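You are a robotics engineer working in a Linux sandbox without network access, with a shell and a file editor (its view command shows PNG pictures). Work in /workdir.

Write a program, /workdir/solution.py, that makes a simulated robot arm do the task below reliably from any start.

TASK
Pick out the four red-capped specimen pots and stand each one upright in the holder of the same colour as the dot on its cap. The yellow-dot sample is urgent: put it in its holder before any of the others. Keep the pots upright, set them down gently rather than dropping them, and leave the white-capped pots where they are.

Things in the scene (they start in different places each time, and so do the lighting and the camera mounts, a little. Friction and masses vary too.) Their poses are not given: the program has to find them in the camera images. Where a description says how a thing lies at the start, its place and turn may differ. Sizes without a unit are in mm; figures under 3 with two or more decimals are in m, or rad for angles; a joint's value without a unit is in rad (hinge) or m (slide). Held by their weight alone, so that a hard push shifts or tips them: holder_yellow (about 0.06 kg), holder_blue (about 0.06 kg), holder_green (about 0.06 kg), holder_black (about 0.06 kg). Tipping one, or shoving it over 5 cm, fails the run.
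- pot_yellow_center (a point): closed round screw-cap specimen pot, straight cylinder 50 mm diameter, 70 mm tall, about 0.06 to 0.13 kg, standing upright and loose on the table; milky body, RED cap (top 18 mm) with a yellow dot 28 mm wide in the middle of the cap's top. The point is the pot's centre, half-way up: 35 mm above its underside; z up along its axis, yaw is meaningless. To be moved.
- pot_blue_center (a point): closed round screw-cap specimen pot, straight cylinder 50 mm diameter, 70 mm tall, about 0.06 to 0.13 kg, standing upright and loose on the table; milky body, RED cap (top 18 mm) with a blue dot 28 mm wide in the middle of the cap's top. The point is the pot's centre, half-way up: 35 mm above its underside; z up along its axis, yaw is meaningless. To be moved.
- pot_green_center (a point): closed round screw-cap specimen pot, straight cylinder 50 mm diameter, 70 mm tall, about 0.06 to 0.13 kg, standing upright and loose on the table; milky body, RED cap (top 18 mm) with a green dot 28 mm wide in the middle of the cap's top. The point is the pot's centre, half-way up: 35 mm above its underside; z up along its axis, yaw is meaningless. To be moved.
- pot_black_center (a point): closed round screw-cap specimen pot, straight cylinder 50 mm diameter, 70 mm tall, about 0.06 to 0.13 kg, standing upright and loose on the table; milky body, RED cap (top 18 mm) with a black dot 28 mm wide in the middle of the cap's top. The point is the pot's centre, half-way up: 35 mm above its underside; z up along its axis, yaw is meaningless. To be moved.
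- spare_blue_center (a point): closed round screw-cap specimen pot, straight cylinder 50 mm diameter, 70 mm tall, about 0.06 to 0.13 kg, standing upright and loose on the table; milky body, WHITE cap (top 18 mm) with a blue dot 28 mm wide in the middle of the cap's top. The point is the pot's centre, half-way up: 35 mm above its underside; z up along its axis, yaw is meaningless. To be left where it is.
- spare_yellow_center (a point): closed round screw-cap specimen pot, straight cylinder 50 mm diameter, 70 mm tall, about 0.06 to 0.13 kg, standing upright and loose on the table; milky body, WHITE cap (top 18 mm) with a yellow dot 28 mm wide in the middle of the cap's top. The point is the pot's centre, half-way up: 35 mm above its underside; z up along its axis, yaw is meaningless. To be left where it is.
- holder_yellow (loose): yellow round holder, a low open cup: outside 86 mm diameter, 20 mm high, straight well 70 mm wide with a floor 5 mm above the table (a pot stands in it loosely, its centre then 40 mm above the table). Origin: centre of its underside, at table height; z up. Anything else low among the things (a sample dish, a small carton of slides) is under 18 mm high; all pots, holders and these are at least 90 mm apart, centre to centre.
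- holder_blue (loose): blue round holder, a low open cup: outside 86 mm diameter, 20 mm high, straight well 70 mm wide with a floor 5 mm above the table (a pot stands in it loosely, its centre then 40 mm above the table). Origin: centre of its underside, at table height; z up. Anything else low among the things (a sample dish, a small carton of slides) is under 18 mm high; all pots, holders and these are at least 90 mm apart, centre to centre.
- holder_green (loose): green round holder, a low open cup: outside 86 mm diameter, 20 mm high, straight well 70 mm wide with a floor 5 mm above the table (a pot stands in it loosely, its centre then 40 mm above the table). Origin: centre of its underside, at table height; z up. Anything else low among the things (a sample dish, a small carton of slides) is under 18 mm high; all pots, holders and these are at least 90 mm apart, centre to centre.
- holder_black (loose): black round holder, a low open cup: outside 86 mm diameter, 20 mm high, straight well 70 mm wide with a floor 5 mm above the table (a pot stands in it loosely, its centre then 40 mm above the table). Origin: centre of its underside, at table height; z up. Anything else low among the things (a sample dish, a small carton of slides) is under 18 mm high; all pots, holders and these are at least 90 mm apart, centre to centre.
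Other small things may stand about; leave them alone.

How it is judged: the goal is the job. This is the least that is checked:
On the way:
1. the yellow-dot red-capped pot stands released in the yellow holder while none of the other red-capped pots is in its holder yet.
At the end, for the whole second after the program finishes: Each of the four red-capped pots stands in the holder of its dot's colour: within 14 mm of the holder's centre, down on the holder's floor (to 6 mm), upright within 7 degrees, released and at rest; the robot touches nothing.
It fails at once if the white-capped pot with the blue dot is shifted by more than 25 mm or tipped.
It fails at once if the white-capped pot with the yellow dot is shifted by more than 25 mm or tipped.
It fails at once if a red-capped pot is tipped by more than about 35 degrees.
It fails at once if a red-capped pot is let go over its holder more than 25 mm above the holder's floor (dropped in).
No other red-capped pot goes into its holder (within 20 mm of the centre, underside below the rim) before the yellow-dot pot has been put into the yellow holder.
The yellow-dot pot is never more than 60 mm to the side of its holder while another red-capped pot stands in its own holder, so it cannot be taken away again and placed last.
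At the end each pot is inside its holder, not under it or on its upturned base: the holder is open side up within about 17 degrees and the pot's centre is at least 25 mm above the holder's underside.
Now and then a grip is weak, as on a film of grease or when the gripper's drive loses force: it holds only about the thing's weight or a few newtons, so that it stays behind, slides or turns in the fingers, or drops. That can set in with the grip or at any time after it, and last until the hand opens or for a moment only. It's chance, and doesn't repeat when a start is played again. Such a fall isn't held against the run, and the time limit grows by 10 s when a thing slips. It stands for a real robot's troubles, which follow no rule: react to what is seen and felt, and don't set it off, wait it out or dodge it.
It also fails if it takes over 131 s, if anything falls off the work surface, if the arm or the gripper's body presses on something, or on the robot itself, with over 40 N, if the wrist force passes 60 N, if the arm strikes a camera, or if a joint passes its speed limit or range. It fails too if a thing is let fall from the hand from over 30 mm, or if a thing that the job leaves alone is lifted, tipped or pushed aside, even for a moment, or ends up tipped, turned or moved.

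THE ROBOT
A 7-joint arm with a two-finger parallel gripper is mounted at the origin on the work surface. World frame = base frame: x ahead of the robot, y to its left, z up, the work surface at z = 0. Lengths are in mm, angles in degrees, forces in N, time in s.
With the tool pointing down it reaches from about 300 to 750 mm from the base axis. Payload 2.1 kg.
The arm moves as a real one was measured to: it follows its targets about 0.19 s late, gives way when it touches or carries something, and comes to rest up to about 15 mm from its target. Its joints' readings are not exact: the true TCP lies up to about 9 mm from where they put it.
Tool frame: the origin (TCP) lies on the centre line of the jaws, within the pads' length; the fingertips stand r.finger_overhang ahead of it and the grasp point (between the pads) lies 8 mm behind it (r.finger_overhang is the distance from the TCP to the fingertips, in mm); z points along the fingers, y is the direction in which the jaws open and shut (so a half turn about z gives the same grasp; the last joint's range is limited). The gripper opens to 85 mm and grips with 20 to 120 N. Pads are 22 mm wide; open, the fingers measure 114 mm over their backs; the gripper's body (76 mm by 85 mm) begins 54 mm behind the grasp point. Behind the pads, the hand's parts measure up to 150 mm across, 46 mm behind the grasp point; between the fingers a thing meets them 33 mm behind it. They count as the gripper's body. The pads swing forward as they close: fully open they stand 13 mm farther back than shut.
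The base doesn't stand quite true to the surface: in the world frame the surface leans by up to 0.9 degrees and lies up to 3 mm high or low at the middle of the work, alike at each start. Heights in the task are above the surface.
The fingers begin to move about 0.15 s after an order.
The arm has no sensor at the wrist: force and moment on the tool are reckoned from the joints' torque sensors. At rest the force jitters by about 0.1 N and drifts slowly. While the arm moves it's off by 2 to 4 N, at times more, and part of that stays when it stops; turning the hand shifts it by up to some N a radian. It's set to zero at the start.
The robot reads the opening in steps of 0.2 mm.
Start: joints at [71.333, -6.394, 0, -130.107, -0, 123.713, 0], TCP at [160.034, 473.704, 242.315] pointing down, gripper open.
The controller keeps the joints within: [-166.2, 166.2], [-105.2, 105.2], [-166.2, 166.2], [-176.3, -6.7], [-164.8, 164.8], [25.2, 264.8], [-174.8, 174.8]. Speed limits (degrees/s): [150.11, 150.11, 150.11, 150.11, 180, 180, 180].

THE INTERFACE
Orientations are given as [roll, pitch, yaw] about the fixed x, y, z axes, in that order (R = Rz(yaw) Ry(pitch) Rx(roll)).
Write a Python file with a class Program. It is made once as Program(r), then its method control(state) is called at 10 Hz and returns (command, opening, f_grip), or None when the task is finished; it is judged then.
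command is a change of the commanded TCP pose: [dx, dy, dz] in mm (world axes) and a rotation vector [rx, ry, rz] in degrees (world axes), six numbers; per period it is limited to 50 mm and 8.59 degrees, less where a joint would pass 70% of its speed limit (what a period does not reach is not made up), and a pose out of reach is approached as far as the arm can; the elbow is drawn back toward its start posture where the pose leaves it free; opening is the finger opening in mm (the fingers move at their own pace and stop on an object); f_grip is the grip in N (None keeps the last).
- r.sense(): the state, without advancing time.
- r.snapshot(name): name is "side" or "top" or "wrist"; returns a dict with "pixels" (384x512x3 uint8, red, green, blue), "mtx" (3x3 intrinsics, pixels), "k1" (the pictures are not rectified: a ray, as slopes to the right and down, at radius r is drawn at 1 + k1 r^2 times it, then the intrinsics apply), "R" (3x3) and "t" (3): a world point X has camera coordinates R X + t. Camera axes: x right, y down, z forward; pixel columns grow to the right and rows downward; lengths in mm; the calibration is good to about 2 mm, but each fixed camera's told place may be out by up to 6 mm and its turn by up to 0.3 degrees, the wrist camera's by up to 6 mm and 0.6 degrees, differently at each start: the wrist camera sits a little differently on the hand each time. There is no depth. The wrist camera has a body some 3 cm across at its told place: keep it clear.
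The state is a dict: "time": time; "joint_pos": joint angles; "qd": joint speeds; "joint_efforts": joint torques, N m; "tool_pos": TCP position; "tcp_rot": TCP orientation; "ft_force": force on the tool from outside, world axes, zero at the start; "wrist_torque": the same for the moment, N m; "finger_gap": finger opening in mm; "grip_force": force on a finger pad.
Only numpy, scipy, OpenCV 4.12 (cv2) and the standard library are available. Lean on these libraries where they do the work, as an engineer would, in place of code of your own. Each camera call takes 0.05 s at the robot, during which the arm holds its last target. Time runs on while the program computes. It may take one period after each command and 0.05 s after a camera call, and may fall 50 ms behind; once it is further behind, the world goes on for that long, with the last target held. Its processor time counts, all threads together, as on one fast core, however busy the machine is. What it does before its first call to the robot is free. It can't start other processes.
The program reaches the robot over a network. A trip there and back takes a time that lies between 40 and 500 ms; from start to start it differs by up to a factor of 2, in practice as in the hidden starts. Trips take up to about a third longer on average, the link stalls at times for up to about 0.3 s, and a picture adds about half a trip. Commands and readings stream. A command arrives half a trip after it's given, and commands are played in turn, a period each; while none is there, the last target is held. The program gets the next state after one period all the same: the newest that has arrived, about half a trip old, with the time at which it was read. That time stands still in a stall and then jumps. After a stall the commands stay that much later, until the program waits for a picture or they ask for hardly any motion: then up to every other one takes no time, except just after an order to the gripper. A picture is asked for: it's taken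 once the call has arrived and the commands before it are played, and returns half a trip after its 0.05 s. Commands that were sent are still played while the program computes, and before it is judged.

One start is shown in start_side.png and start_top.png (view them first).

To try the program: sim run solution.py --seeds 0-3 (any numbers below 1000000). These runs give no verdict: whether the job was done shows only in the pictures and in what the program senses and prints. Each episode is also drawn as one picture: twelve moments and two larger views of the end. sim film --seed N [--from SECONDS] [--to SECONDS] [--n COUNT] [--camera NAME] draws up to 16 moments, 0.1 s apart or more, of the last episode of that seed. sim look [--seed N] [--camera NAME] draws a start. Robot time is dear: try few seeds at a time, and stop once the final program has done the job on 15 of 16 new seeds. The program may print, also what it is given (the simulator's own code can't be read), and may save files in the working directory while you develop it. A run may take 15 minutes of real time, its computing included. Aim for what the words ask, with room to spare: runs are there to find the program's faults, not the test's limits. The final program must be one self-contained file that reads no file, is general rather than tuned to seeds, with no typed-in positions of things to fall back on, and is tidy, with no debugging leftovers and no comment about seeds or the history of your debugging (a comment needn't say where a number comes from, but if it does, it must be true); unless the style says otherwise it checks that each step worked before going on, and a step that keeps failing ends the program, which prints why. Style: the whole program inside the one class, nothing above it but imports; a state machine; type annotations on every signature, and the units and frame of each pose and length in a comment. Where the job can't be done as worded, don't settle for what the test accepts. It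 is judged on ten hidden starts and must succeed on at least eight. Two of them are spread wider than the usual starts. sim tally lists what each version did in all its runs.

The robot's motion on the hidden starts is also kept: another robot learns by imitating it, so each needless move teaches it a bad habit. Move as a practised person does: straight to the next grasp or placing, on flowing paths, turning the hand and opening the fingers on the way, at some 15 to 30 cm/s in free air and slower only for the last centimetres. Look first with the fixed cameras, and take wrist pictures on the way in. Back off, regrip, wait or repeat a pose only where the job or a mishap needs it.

View /workdir/start_side.png

View /workdir/start_top.png

```bash
cd /workdir; ls -la; sim --help; sim run --help; sim look --help; sim film --help; python3 -V; nproc
```

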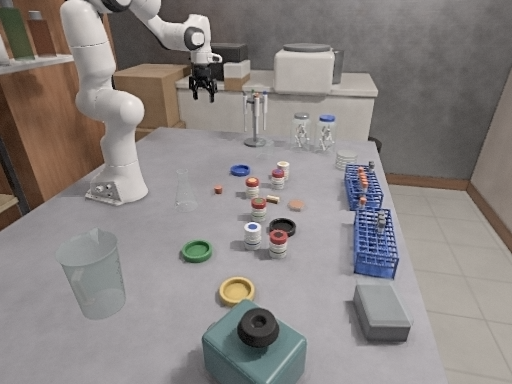

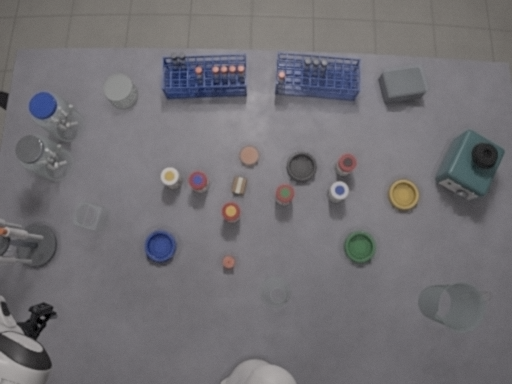

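```text
total 496
drwxr-xr-x  3 agent agent   4096 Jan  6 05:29 .
drwxr-xr-x 23 root  root    4096 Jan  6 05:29 ..
drwxr-xr-x  2 agent agent   4096 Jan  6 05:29 pics
-rw-r--r--  1 agent agent 259574 Jan  1  1970 start_side.png
-rw-r--r--  1 agent agent 230993 Jan  1  1970 start_top.png
usage: sim [-h] {run,look,film,tally} ...

positional arguments:
  {run,look,film,tally}

options:
  -h, --help            show this help message and exit
usage: sim run [-h] [--seeds SEEDS] [--film] program

positional arguments:
  program

options:
  -h, --help     show this help message and exit
  --seeds SEEDS
  --film
usage: sim look [-h] [--seed SEED] [--camera CAMERA]

options:
  -h, --help       show this help message and exit
  --seed SEED
  --camera CAMERA
usage: sim film [-h] [--seed SEED] [--from START] [--to STOP] [--n N]
                [--camera CAMERA]

options:
  -h, --help       show this help message and exit
  --seed SEED
  --from START
  --to STOP
  --n N
  --camera CAMERA
Python 3.13.15
4
```

```bash
cd /workdir; mkdir -p dev data; cat > dev/grab.py <<'E'
import numpy as np, pickle, time, os
class Program:
    def __init__(s,r):
        s.r=r; s.n=0
    def control(s,st):
        r=s.r
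        d={'st':st}
        print(st, r.finger_overhang, [a for a in dir(r) if a[0]!='_'])
        for c in ['top','side','wrist']:
            d[c]=r.snapshot(c); print(c, r.sense()['time'], {k:v for k,v in d[c].items() if k!='pixels'})
        pickle.dump(d,open('/workdir/data/g%d.pkl'%time.time_ns(),'wb'))
        return None
E
sim run dev/grab.py --seeds 0-1; ls data pics; time sim look --seed 2 --camera top
```

```text
seed 0: ran (1.97 s)
  peaks (forces smoothed over 0.04 s; joint_speed as a share of its limit): {'wrist_N': 0.04, 'joint_speed': 0.0}
  printed:
    {'time': 0.0, 'joint_pos': array([ 7.13329803e+01, -6.28310419e+00,  4.82954879e-04, -1.30132062e+02,
           -1.60082201e-06,  1.23721963e+02,  4.77296203e-04]), 'qd': array([-0.20990369, -0.05531149, -0.17085699, -0.00500937,  0.10628485,
            0.28064433,  0.03214259]), 'joint_efforts': array([  0.1194649 , -26.58836414,   0.07745337,  23.26433076,
             0.67052705,   2.49103811,   0.07886332]), 'tool_pos': array([159.93140227, 473.40687915, 241.16326242]), 'tcp_rot': array([1.79999945e+02, 1.26994564e-01, 7.13329838e+01]), 'ft_force': array([0., 0., 0.]), 'wrist_torque': array([-0.00224233, -0.00145042, -0.00337282]), 'grip_force': 0.0, 'finger_gap': 85.491} 11.0 ['PlanningError', 'finger_overhang', 'sense', 'snapshot']
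    top 0.1667 {'mtx': array([[423.90937684,   0.        , 258.59006505],
           [  0.        , 423.90937684, 193.21706246],
           [  0.        ,   0.        ,   1.        ]]), 'k1': -0.11401082729234559, 'R': array([[-0.0073227 , -0.99982347,  0.01730317],
           [-0.98447685,  0.00417367, -0.17546486],
           [ 0.17536166, -0.01831945, -0.98433362]]), 't': array([  -4.77121862,  526.31948459, 1099.9942598 ])}
    side 0.3833 {'mtx': array([[330.34600101,   0.        , 256.7749818 ],
           [  0.        , 330.34600101, 193.53185795],
           [  0.        ,   0.        ,   1.        ]]), 'k1': 0.031322018849517845, 'R': array([[ 0.98051631,  0.19627454,  0.00800467],
           [ 0.10595766, -0.49413411, -0.86290466],
           [-0.16541084,  0.84694025, -0.50530334]]), 't': array([-516.08751037,  -13.52415232, 1256.1005758 ])}
    wrist 0.6 {'mtx': array([[370.7947891 ,   0.        , 254.91084927],
           [  0.        , 370.7947891 , 189.06438276],
           [  0.        ,   0.        ,   1.        ]]), 'k1': -0.11509504458726517, 'R': array([[-9.47482051e-01,  3.19808923e-01,  1.30452927e-04],
           [ 3.06841377e-01,  9.08948617e-01,  2.82242415e-01],
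           [ 9.01450675e-02,  2.67459650e-01, -9.59343110e-01]]), 't': array([   5.74798148, -515.48929541,  236.89266289])}
seed 1: ran (1.87 s)
  peaks (forces smoothed over 0.04 s; joint_speed as a share of its limit): {'wrist_N': 0.04, 'joint_speed': 0.0}
  printed:
    {'time': 0.0, 'joint_pos': array([ 7.13332846e+01, -6.28282535e+00,  5.86448283e-05, -1.30132365e+02,
            8.43473585e-05,  1.23722768e+02, -1.24085199e-04]), 'qd': array([-0.18035612,  0.01972877,  0.21464846,  0.16979262,  0.13164868,
            0.12726937,  0.09003167]), 'joint_efforts': array([  0.12659513, -26.53530847,   0.10295917,  23.32748762,
             0.71778837,   2.51141521,   0.07803261]), 'tool_pos': array([159.93242054, 473.40774512, 241.15966768]), 'tcp_rot': array([-1.79999936e+02,  1.26771481e-01,  7.13334201e+01]), 'ft_force': array([0., 0., 0.]), 'wrist_torque': array([ 0.00332833, -0.00761508,  0.002253  ]), 'grip_force': 0.0, 'finger_gap': 85.491} 11.0 ['PlanningError', 'finger_overhang', 'sense', 'snapshot']
    top 0.1417 {'mtx': array([[423.90937684,   0.        , 258.59006505],
           [  0.        , 423.90937684, 193.21706246],
           [  0.        ,   0.        ,   1.        ]]), 'k1': -0.11401082729234559, 'R': array([[-0.01986623, -0.99974101,  0.01110179],
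           [-0.98278087,  0.01748655, -0.18394558],
           [ 0.1837038 , -0.01456493, -0.98287373]]), 't': array([  16.91066197,  521.9568588 , 1119.39720249])}
    side 0.3333 {'mtx': array([[330.34600101,   0.        , 256.7749818 ],
           [  0.        , 330.34600101, 193.53185795],
           [  0.        ,   0.        ,   1.        ]]), 'k1': 0.031322018849517845, 'R': array([[ 0.9836662 ,  0.17824839, -0.02506618],
           [ 0.07119304, -0.51316121, -0.85533451],
           [-0.16532499,  0.83957911, -0.51746939]]), 't': array([-516.85310746,    7.79112566, 1251.58520637])}
    wrist 0.5167 {'mtx': array([[370.7947891 ,   0.        , 254.91084927],
           [  0.        , 370.7947891 , 189.06438276],
           [  0.        ,   0.        ,   1.        ]]), 'k1': -0.11509504458726517, 'R': array([[-9.47482042e-01,  3.19808949e-01,  1.30378135e-04],
           [ 3.06841400e-01,  9.08948668e-01,  2.82242225e-01],
           [ 9.01450822e-02,  2.67459445e-01, -9.59343166e-01]]), 't': array([   5.74907687, -515.48863159,  236.89076573])}
2 run
data:
g1799213386375518285.pkl
g1799213386874526043.pkl

pics:
picture: /workdir/pics/look_1.png

real	0m4.952s
user	0m0.029s
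sys	0m0.021s
```

```bash
cd /workdir; cat > dev/v.py <<'E'
import pickle,glob,cv2,numpy as np
from scipy.spatial.transform import Rotation as Ro
for i,f in enumerate(sorted(glob.glob('data/g*.pkl'))):
    d=pickle.load(open(f,'rb'))
    for c in ['top','side','wrist']:
        print(c,-d[c]['R'].T@d[c]['t'])
    Rt=Ro.from_euler('xyz',d['st']['tcp_rot'],degrees=True).as_matrix()
    w=d['wrist'];print(Rt.T@(-w['R'].T@w['t']-d['st']['tool_pos']), Rt.T@w['R'].T)
    im=np.vstack([cv2.resize(d['top']['pixels'][90:330,90:450],None,fx=3,fy=3,interpolation=cv2.INTER_CUBIC), cv2.resize(np.hstack([d['side']['pixels'],d['wrist']['pixels']]),(1080,405))])
    cv2.imwrite(f'pics/v{i}.png',im[...,::-1])
E
python3 dev/v.py; for s in 3 4 5 6 7 8 9 10 11 12 13; do sim look --seed $s --camera top; done; ls pics; python3 -c "
import cv2;print(cv2.imread('/workdir/pics/look_1.png').shape)"
```

View /workdir/pics/v0.png

View /workdir/pics/v1.png

```text
top [ 307.66764418   24.0829994  1196.05002393]
side [ 714.77457305 -954.67845617  641.36551214]
wrist [142.26586309 403.35542626 372.75144584]
[ -72.31271251    5.68358341 -131.4321087 ] [[-2.65724609e-04  9.58716319e-01  2.84364115e-01]
 [-9.99999956e-01 -2.18163937e-04 -1.98925490e-04]
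 [-1.28675119e-04 -2.84364155e-01  9.58716335e-01]]
top [ 325.21758551   13.18423186 1175.1944665 ]
side [ 715.2378553  -969.23003918  627.17287814]
wrist [142.2648495  403.3557977  372.75353755]
[ -72.31200383    5.68401349 -131.430315  ] [[-2.73367342e-04  9.58715153e-01  2.84368036e-01]
 [-9.99999954e-01 -2.24882808e-04 -2.03147915e-04]
 [-1.30811502e-04 -2.84368078e-01  9.58715171e-01]]
picture: /workdir/pics/look_2.png
picture: /workdir/pics/look_3.png
picture: /workdir/pics/look_4.png
picture: /workdir/pics/look_5.png
picture: /workdir/pics/look_6.png
picture: /workdir/pics/look_7.png
picture: /workdir/pics/look_8.png
picture: /workdir/pics/look_9.png
picture: /workdir/pics/look_10.png
picture: /workdir/pics/look_11.png
picture: /workdir/pics/look_12.png
look_1.png
look_10.png
look_11.png
look_12.png
look_2.png
look_3.png
look_4.png
look_5.png
look_6.png
look_7.png
look_8.png
look_9.png
v0.png
v1.png
(384, 512, 3)
```

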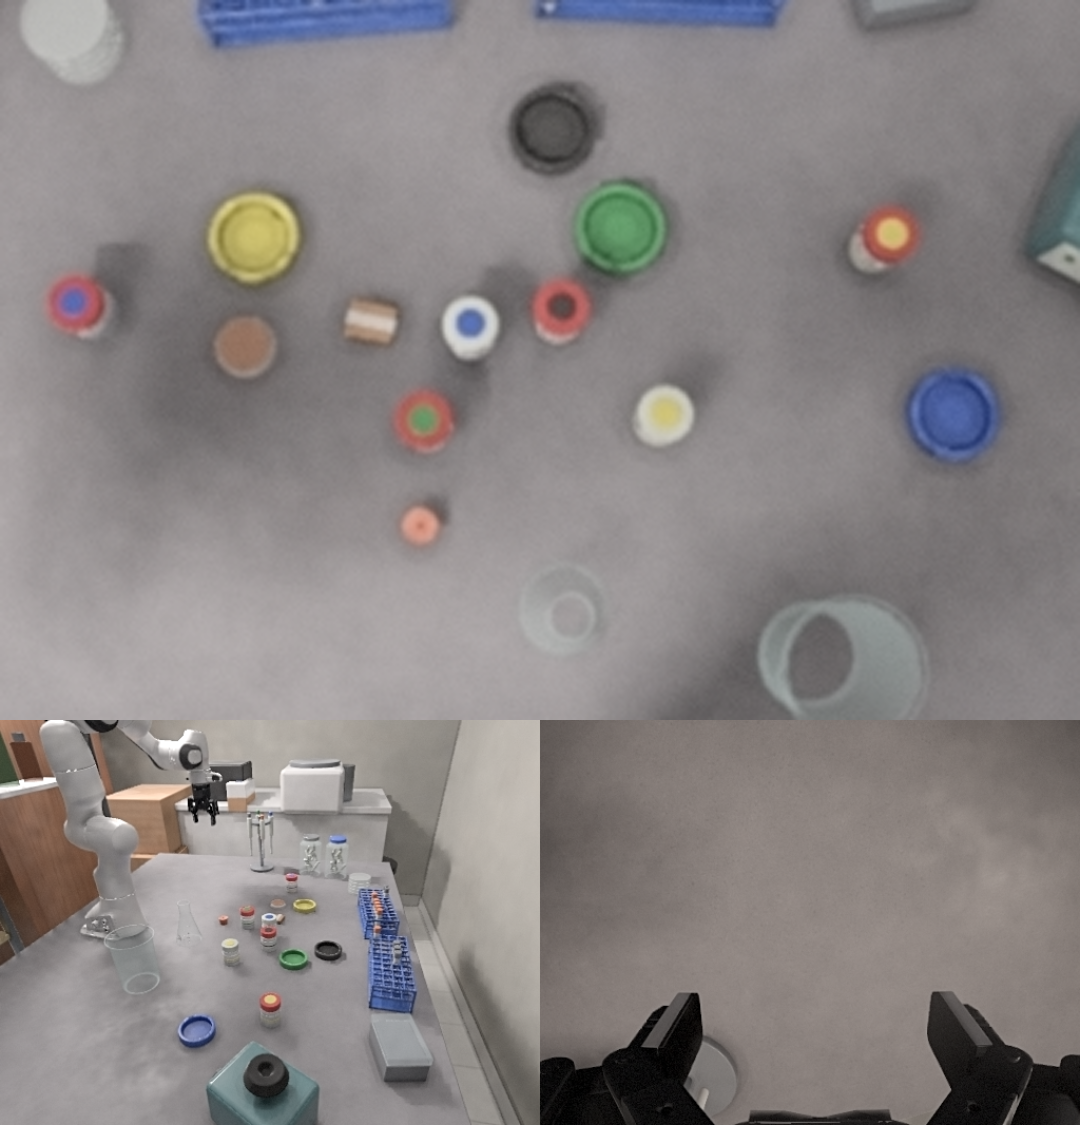

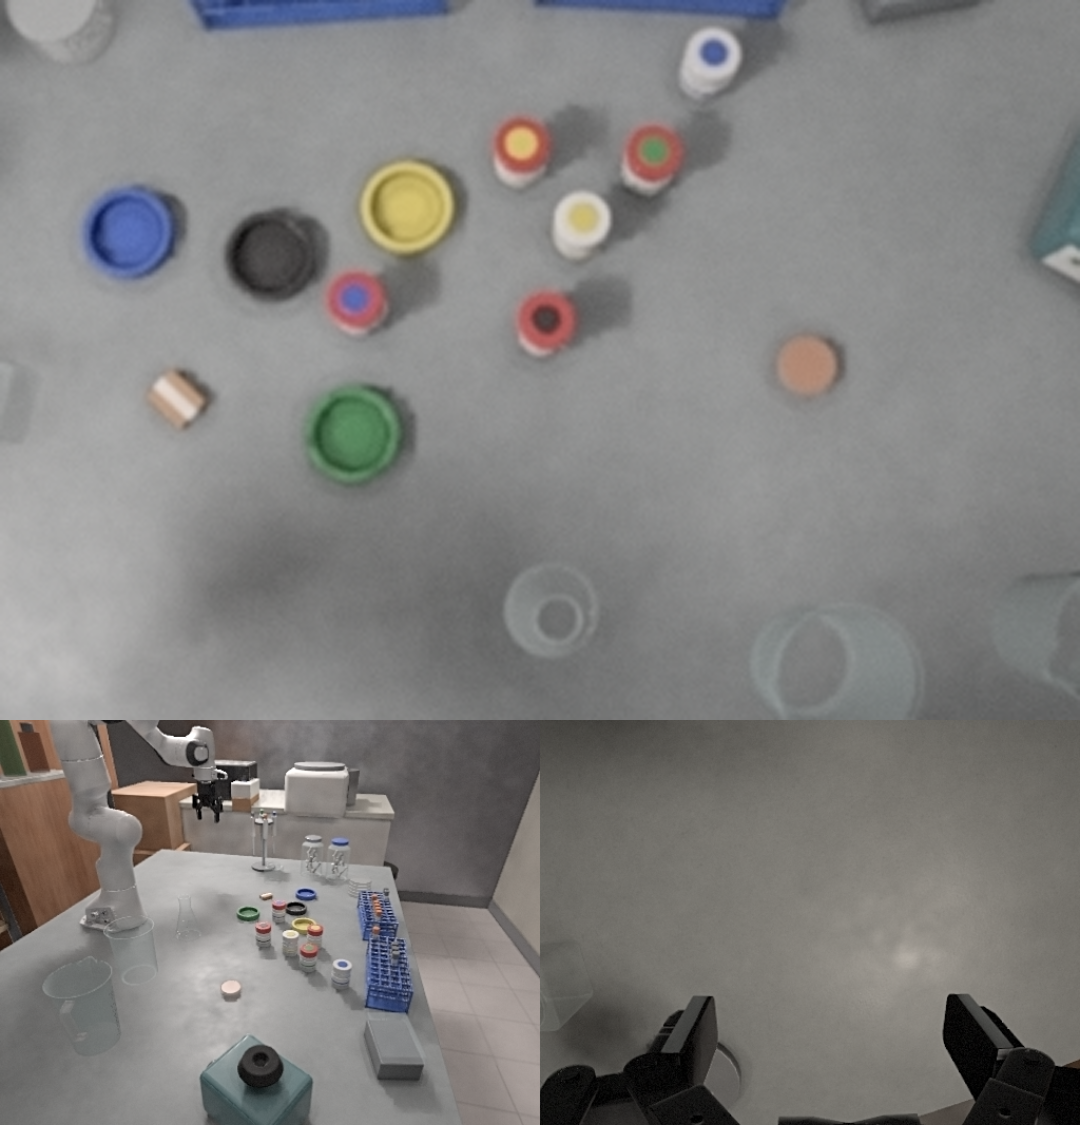

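```bash
cd /workdir; python3 -c "
import cv2,numpy as np
ims=[cv2.imread(f'pics/look_{i}.png') for i in range(1,13)]
cv2.imwrite('pics/m.png',np.vstack([np.hstack(ims[i*3:i*3+3]) for i in range(4)]))"; mkdir -p data/looks; cp pics/look_*.png data/looks/
```

View /workdir/pics/m.png

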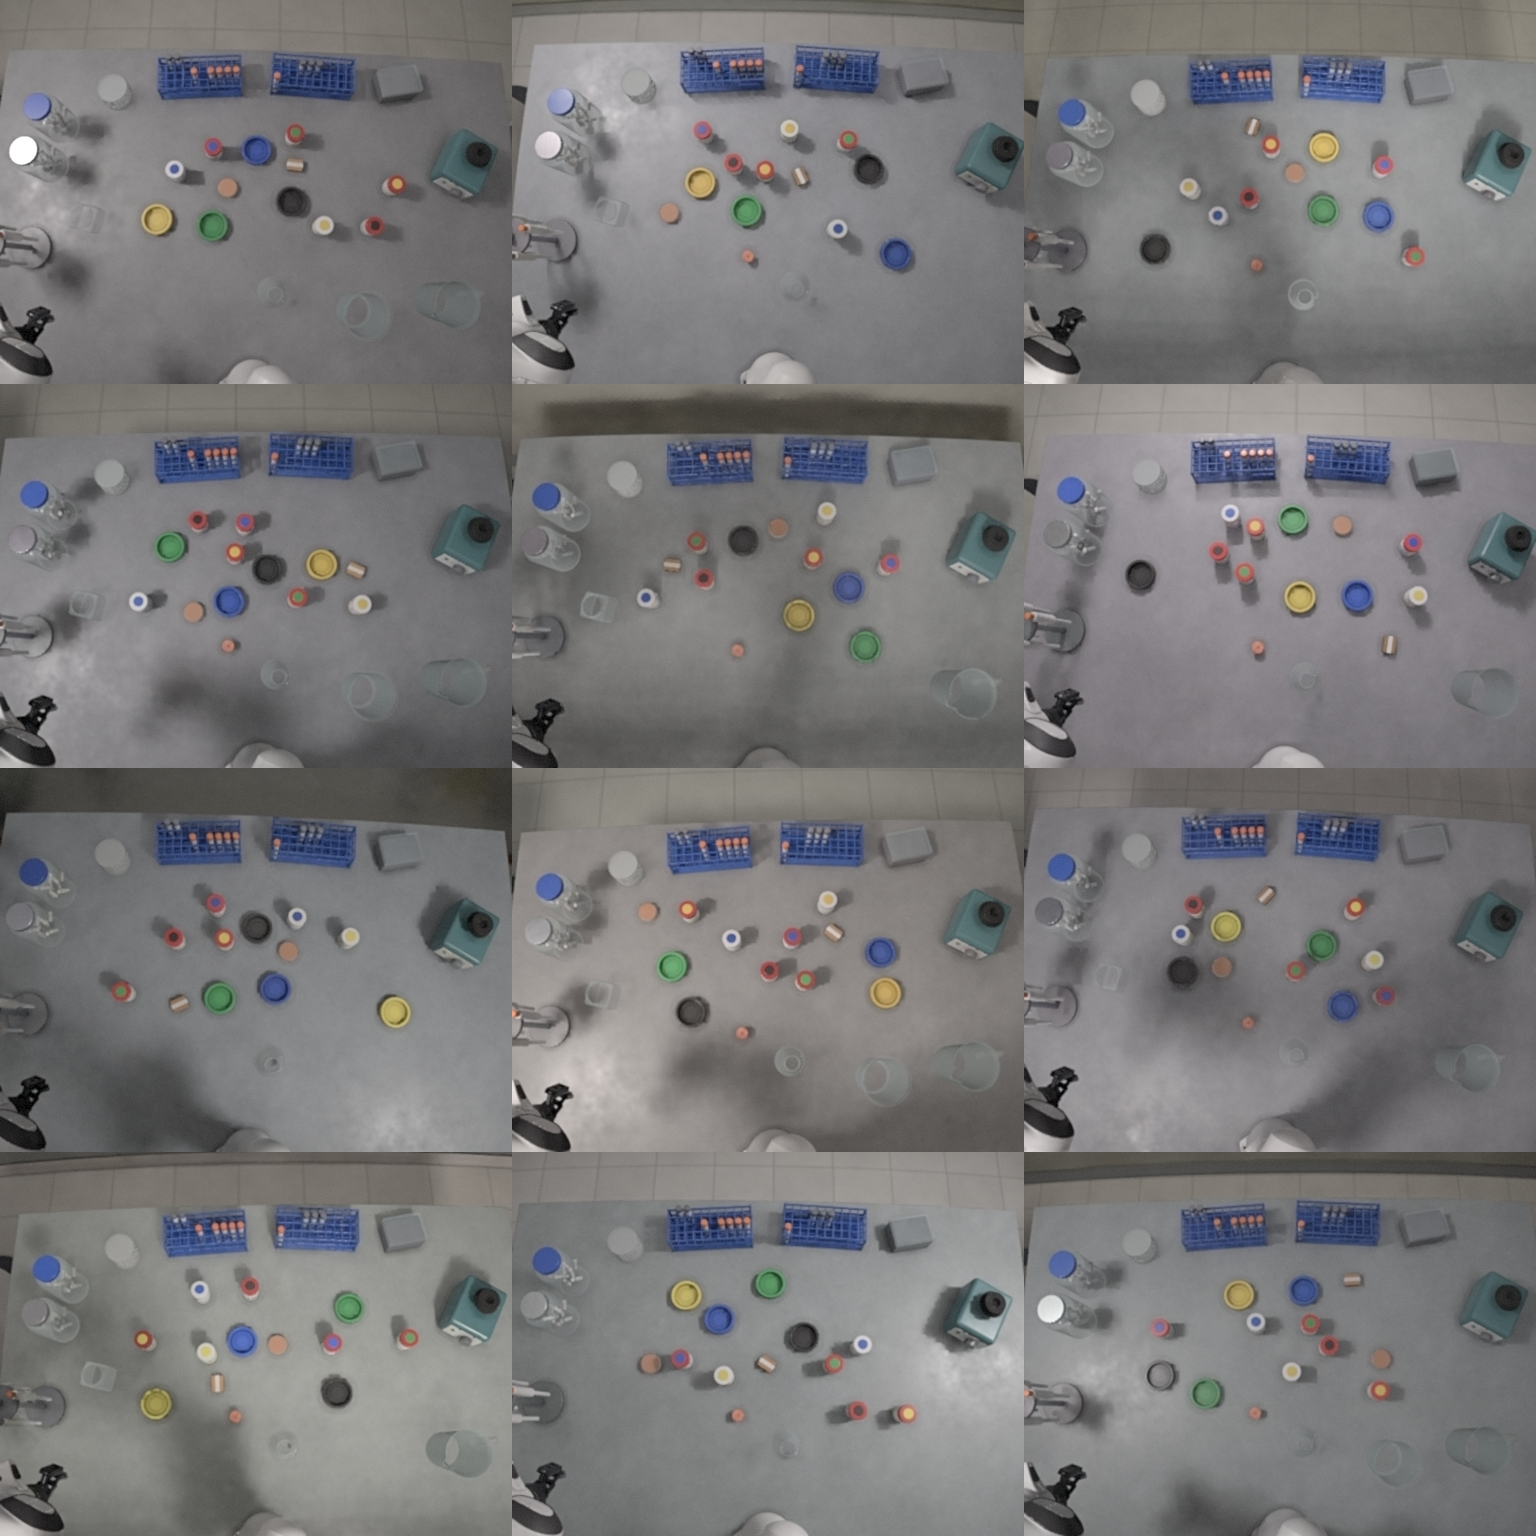

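```bash
cd /workdir; cat > dev/det.py <<'E'
import numpy as np, cv2, pickle, glob, time
def project(shot,P):
    c=P@shot['R'].T+shot['t']; s=c[...,:2]/c[...,2:]
    r2=(s*s).sum(-1,keepdims=True)
    s=s*(1+shot['k1']*np.minimum(r2,1.5)); K=shot['mtx']
    return (s*[K[0,0],K[1,1]]+K[:2,2]).astype(np.float32)
def ortho(shot,c,z,half,step):
    g=np.arange(-half,half+step/2,step)
    X,Y=np.meshgrid(c[0]+g,c[1]+g,indexing='ij')
    P=np.dstack([X,Y,np.full_like(X,z)])
    im=cv2.remap(shot['pixels'],project(shot,P),None,cv2.INTER_LINEAR,borderMode=cv2.BORDER_REPLICATE)
    return im,P
def feats(im):
    l=np.log(im.astype(np.float32)+12)
    r,g,b=cv2.split(l)
    return dict(red=r-(g+b)/2-np.abs(g-b)/2, yellow=np.minimum(r,g)-b, blue=b-np.maximum(r,g), green=g-np.maximum(r,b), black=-np.maximum(np.maximum(r,g),b), white=np.minimum(np.minimum(r,g),b))
def ring(f,rin,rout,step,q=0.25):
    n=int(np.ceil(max(rin,rout)/step))+1
    p=np.pad(f,n,mode='edge'); H,W=f.shape
    out=[]
    for a in np.arange(16)*np.pi/8:
        v=[]
        for r in (rin,rout):
            i,j=n+round(r*np.cos(a)/step),n+round(r*np.sin(a)/step)
            v.append(p[i:i+H,j:j+W])
        out.append(v[0]-v[1])
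    return np.sort(np.dstack(out),axis=2)[...,1:8].mean(2)
def peaks(s,P,k):
    s=s.copy(); r=np.hypot(P[...,0],P[...,1]); s[(r>800)|(r<270)|(P[...,0]<150)]=-9; o=[]
    for _ in range(k):
        i=np.unravel_index(s.argmax(),s.shape); o.append((P[i][:2].round().tolist(),round(float(s[i]),2)))
        s[np.linalg.norm(P-P[i],axis=2)<45]=-9
    return o
if __name__=='__main__':
    d=[pickle.load(open(f,'rb')) for f in sorted(glob.glob('data/g*.pkl'))]
    shots=[x['top'] for x in d]+[dict(d[0]['top'],pixels=cv2.imread(f'data/looks/look_{i}.png')[...,::-1].copy()) for i in range(1,13)]
    for k,s in enumerate(shots):
        t=time.time()
        im,P=ortho(s,(450,0),20,600,2.5); F=feats(im)
        print('--',k)
        print([(c,[p[1] for p in peaks(ring(F[c],37,50,2.5),P,2)]) for c in ['yellow','blue','green','black']])
        im,P=ortho(s,(450,0),70,600,2.5); F=feats(im)
        pk=peaks(ring(F['red'],20,32,2.5)+ring(F['red'],20,5,2.5),P,6)
        print([p[1] for p in pk])
        for p in pk[:4]:
            i=np.unravel_index(np.linalg.norm(P[...,:2]-p[0],axis=2).argmin(),P.shape[:2]); print('   ',p[0],im[i],end='')
        print()
        for c in ['yellow','blue']: print(c,peaks(np.minimum(ring(F[c],6,20,2.5),ring(F['white'],20,6,2.5)),P,2),end='')
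        print(time.time()-t)
E
python3 dev/det.py
python3 -c "
import pickle,glob,cv2,numpy as np
o=[]
for f in sorted(glob.glob('data/g*.pkl')):
    w=pickle.load(open(f,'rb'))['wrist']['pixels'][240:,:,::-1]
    o.append(cv2.resize((255*(w/255.)**.6).astype(np.uint8),None,fx=3,fy=3,interpolation=cv2.INTER_CUBIC))
cv2.imwrite('pics/f.png',np.vstack(o))"
```

View /workdir/pics/f.png

```text
-- 0
[('yellow', [0.28, 0.01]), ('blue', [0.3, 0.01]), ('green', [0.22, 0.01]), ('black', [0.4, 0.07])]
[1.2, 1.05, 0.74, 0.68, 0.52, 0.09]
    [532.0, 402.0] [ 92 107 177]    [422.0, 82.0] [103 151 103]    [585.0, -350.0] [202 186 110]    [520.0, -42.0] [88 77 76]
yellow [([422.0, -132.0], 0.32), ([495.0, 128.0], 0.07)]blue [([508.0, 40.0], 0.38), ([520.0, -42.0], 0.23)]1.1382591724395752
-- 1
[('yellow', [0.27, 0.01]), ('blue', [0.31, 0.01]), ('green', [0.2, 0.01]), ('black', [0.55, 0.14])]
[1.23, 1.06, 0.77, 0.74, 0.5, 0.25]
    [532.0, 128.0] [ 93 108 178]    [668.0, -142.0] [ 96 138  94]    [675.0, -22.0] [209 188 112]    [515.0, -42.0] [76 65 65]
yellow [([608.0, -75.0], 0.34), ([622.0, 112.0], 0.13)]blue [([765.0, -200.0], 0.37), ([600.0, 365.0], 0.26)]1.1977221965789795
-- 2
[('yellow', [0.29, 0.01]), ('blue', [0.33, 0.01]), ('green', [0.22, 0.01]), ('black', [0.45, 0.13])]
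[1.08, 1.07, 0.72, 0.69, 0.48, 0.09]
    [690.0, -98.0] [ 84 124  85]    [652.0, 132.0] [ 82  90 151]    [538.0, -375.0] [184 158  94]    [425.0, -302.0] [61 52 52]
yellow [([430.0, -168.0], 0.35), ([475.0, 305.0], 0.21)]blue [([590.0, 238.0], 0.39), ([425.0, -302.0], 0.22)]1.087313175201416
-- 3
[('yellow', [0.28, 0.01]), ('blue', [0.28, 0.02]), ('green', [0.23, 0.01]), ('black', [0.52, 0.14])]
[1.05, 0.85, 0.73, 0.63, 0.55, 0.09]
    [670.0, -212.0] [ 94 144  96]    [702.0, 195.0] [109 114 167]    [585.0, 22.0] [202 171 107]    [608.0, 110.0] [86 77 76]
yellow [([702.0, -50.0], 0.31), ([582.0, 208.0], 0.2)]blue [([420.0, -170.0], 0.38), ([608.0, 110.0], 0.21)]1.4531292915344238
-- 4
[('yellow', [0.26, 0.01]), ('blue', [0.26, 0.01]), ('green', [0.19, 0.01]), ('black', [0.52, 0.07])]
[1.09, 1.05, 0.72, 0.7, 0.52, 0.1]
    [595.0, -275.0] [105 117 182]    [340.0, -342.0] [104 147 103]    [658.0, 38.0] [203 175 106]    [510.0, 100.0] [66 57 57]
yellow [([542.0, 265.0], 0.32), ([705.0, 75.0], 0.07)]blue [([462.0, 185.0], 0.37), ([510.0, 100.0], 0.21)]1.2810852527618408
-- 5
[('yellow', [0.28, 0.01]), ('blue', [0.31, 0.01]), ('green', [0.23, 0.01]), ('black', [0.49, 0.1])]
[1.12, 1.11, 0.73, 0.71, 0.44, 0.11]
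    [462.0, -98.0] [ 89 136  92]    [675.0, 42.0] [ 79  91 154]    [590.0, 70.0] [195 168 102]    [685.0, 175.0] [67 56 56]
yellow [([440.0, -270.0], 0.34), ([560.0, -135.0], 0.1)]blue [([460.0, 332.0], 0.34), ([685.0, 175.0], 0.22)]1.1268787384033203
-- 6
[('yellow', [0.23, 0.01]), ('blue', [0.25, 0.01]), ('green', [0.18, 0.01]), ('black', [0.46, 0.04])]
[0.98, 0.92, 0.64, 0.64, 0.49, 0.1]
    [552.0, -322.0] [ 95 102 157]    [625.0, 212.0] [ 84 116  83]    [520.0, 190.0] [72 63 63]    [572.0, -110.0] [177 156  97]
yellow [([708.0, -152.0], 0.31), ([545.0, 278.0], 0.06)]blue [([470.0, 345.0], 0.38), ([520.0, 190.0], 0.22)]1.2511875629425049
-- 7
[('yellow', [0.29, 0.01]), ('blue', [0.32, 0.01]), ('green', [0.2, 0.01]), ('black', [0.55, 0.16])]
[1.22, 1.06, 0.65, 0.52, 0.32, 0.15]
    [612.0, -358.0] [ 81  93 164]    [535.0, 112.0] [114 159 115]    [595.0, 182.0] [103  88  89]    [662.0, 82.0] [215 191 130]
yellow [([462.0, -360.0], 0.34), ([495.0, -45.0], 0.24)]blue [([705.0, 152.0], 0.29), ([495.0, -210.0], 0.17)]1.2855987548828125
-- 8
[('yellow', [0.32, 0.01]), ('blue', [0.28, 0.01]), ('green', [0.23, 0.01]), ('black', [0.46, 0.13])]
[1.12, 1.09, 0.79, 0.7, 0.48, 0.12]
    [442.0, 380.0] [ 85 130  88]    [688.0, 125.0] [ 77  84 134]    [590.0, 240.0] [60 51 50]    [585.0, 102.0] [184 167  99]
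yellow [([585.0, -248.0], 0.33), ([350.0, -375.0], 0.25)]blue [([642.0, -102.0], 0.36), ([590.0, 240.0], 0.26)]1.2047042846679688
-- 9
[('yellow', [0.24, 0.01]), ('blue', [0.3, 0.01]), ('green', [0.25, 0.01]), ('black', [0.51, 0.11])]
[1.11, 1.05, 0.69, 0.63, 0.52, 0.11]
    [588.0, -52.0] [ 88  98 158]    [468.0, -85.0] [105 158 107]    [495.0, 12.0] [77 67 65]    [670.0, 238.0] [212 177 108]
yellow [([692.0, -158.0], 0.31), ([410.0, -275.0], 0.07)]blue [([585.0, 115.0], 0.4), ([495.0, 12.0], 0.23)]1.1701788902282715
-- 10
[('yellow', [0.27, 0.01]), ('blue', [0.25, 0.01]), ('green', [0.19, 0.01]), ('black', [0.33, 0.08])]
[0.99, 0.96, 0.76, 0.61, 0.48, 0.08]
    [420.0, -268.0] [ 71  78 122]    [492.0, -28.0] [ 88 123  89]    [670.0, -198.0] [186 172 100]    [685.0, 255.0] [75 66 66]
yellow [([520.0, -242.0], 0.34), ([698.0, 42.0], 0.05)]blue [([602.0, 288.0], 0.37), ([685.0, 255.0], 0.21)]1.1949238777160645
-- 11
[('yellow', [0.26, 0.01]), ('blue', [0.32, 0.01]), ('green', [0.21, 0.01]), ('black', [0.58, 0.11])]
[1.14, 1.01, 0.69, 0.62, 0.59, 0.1]
    [522.0, -195.0] [ 96 118 197]    [532.0, -410.0] [106 157 107]    [542.0, 325.0] [177 166  95]    [688.0, 30.0] [90 78 77]
yellow [([505.0, 150.0], 0.34), ([382.0, 310.0], 0.09)]blue [([680.0, 170.0], 0.4), ([688.0, 30.0], 0.18)]1.201530933380127
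-- 12
[('yellow', [0.27, 0.01]), ('blue', [0.3, 0.01]), ('green', [0.22, 0.01]), ('black', [0.52, 0.16])]
[1.04, 0.94, 0.62, 0.44, 0.43, 0.12]
    [488.0, 252.0] [ 83  95 156]    [468.0, -162.0] [109 158 113]    [338.0, -220.0] [94 85 85]    [328.0, -355.0] [213 196 124]
yellow [([440.0, 138.0], 0.35), ([690.0, 222.0], 0.2)]blue [([518.0, -242.0], 0.33), ([338.0, -220.0], 0.17)]1.2691693305969238
-- 13
[('yellow', [0.25, 0.01]), ('blue', [0.27, 0.01]), ('green', [0.15, 0.01]), ('black', [0.36, 0.16])]
[1.02, 0.73, 0.69, 0.69, 0.45, 0.1]
    [580.0, -70.0] [ 86 122  87]    [575.0, 345.0] [115 121 167]    [518.0, -118.0] [71 62 62]    [392.0, -250.0] [175 154  95]
yellow [([448.0, -15.0], 0.32), ([692.0, 142.0], 0.09)]blue [([588.0, 80.0], 0.33), ([518.0, -118.0], 0.25)]1.2171294689178467
```

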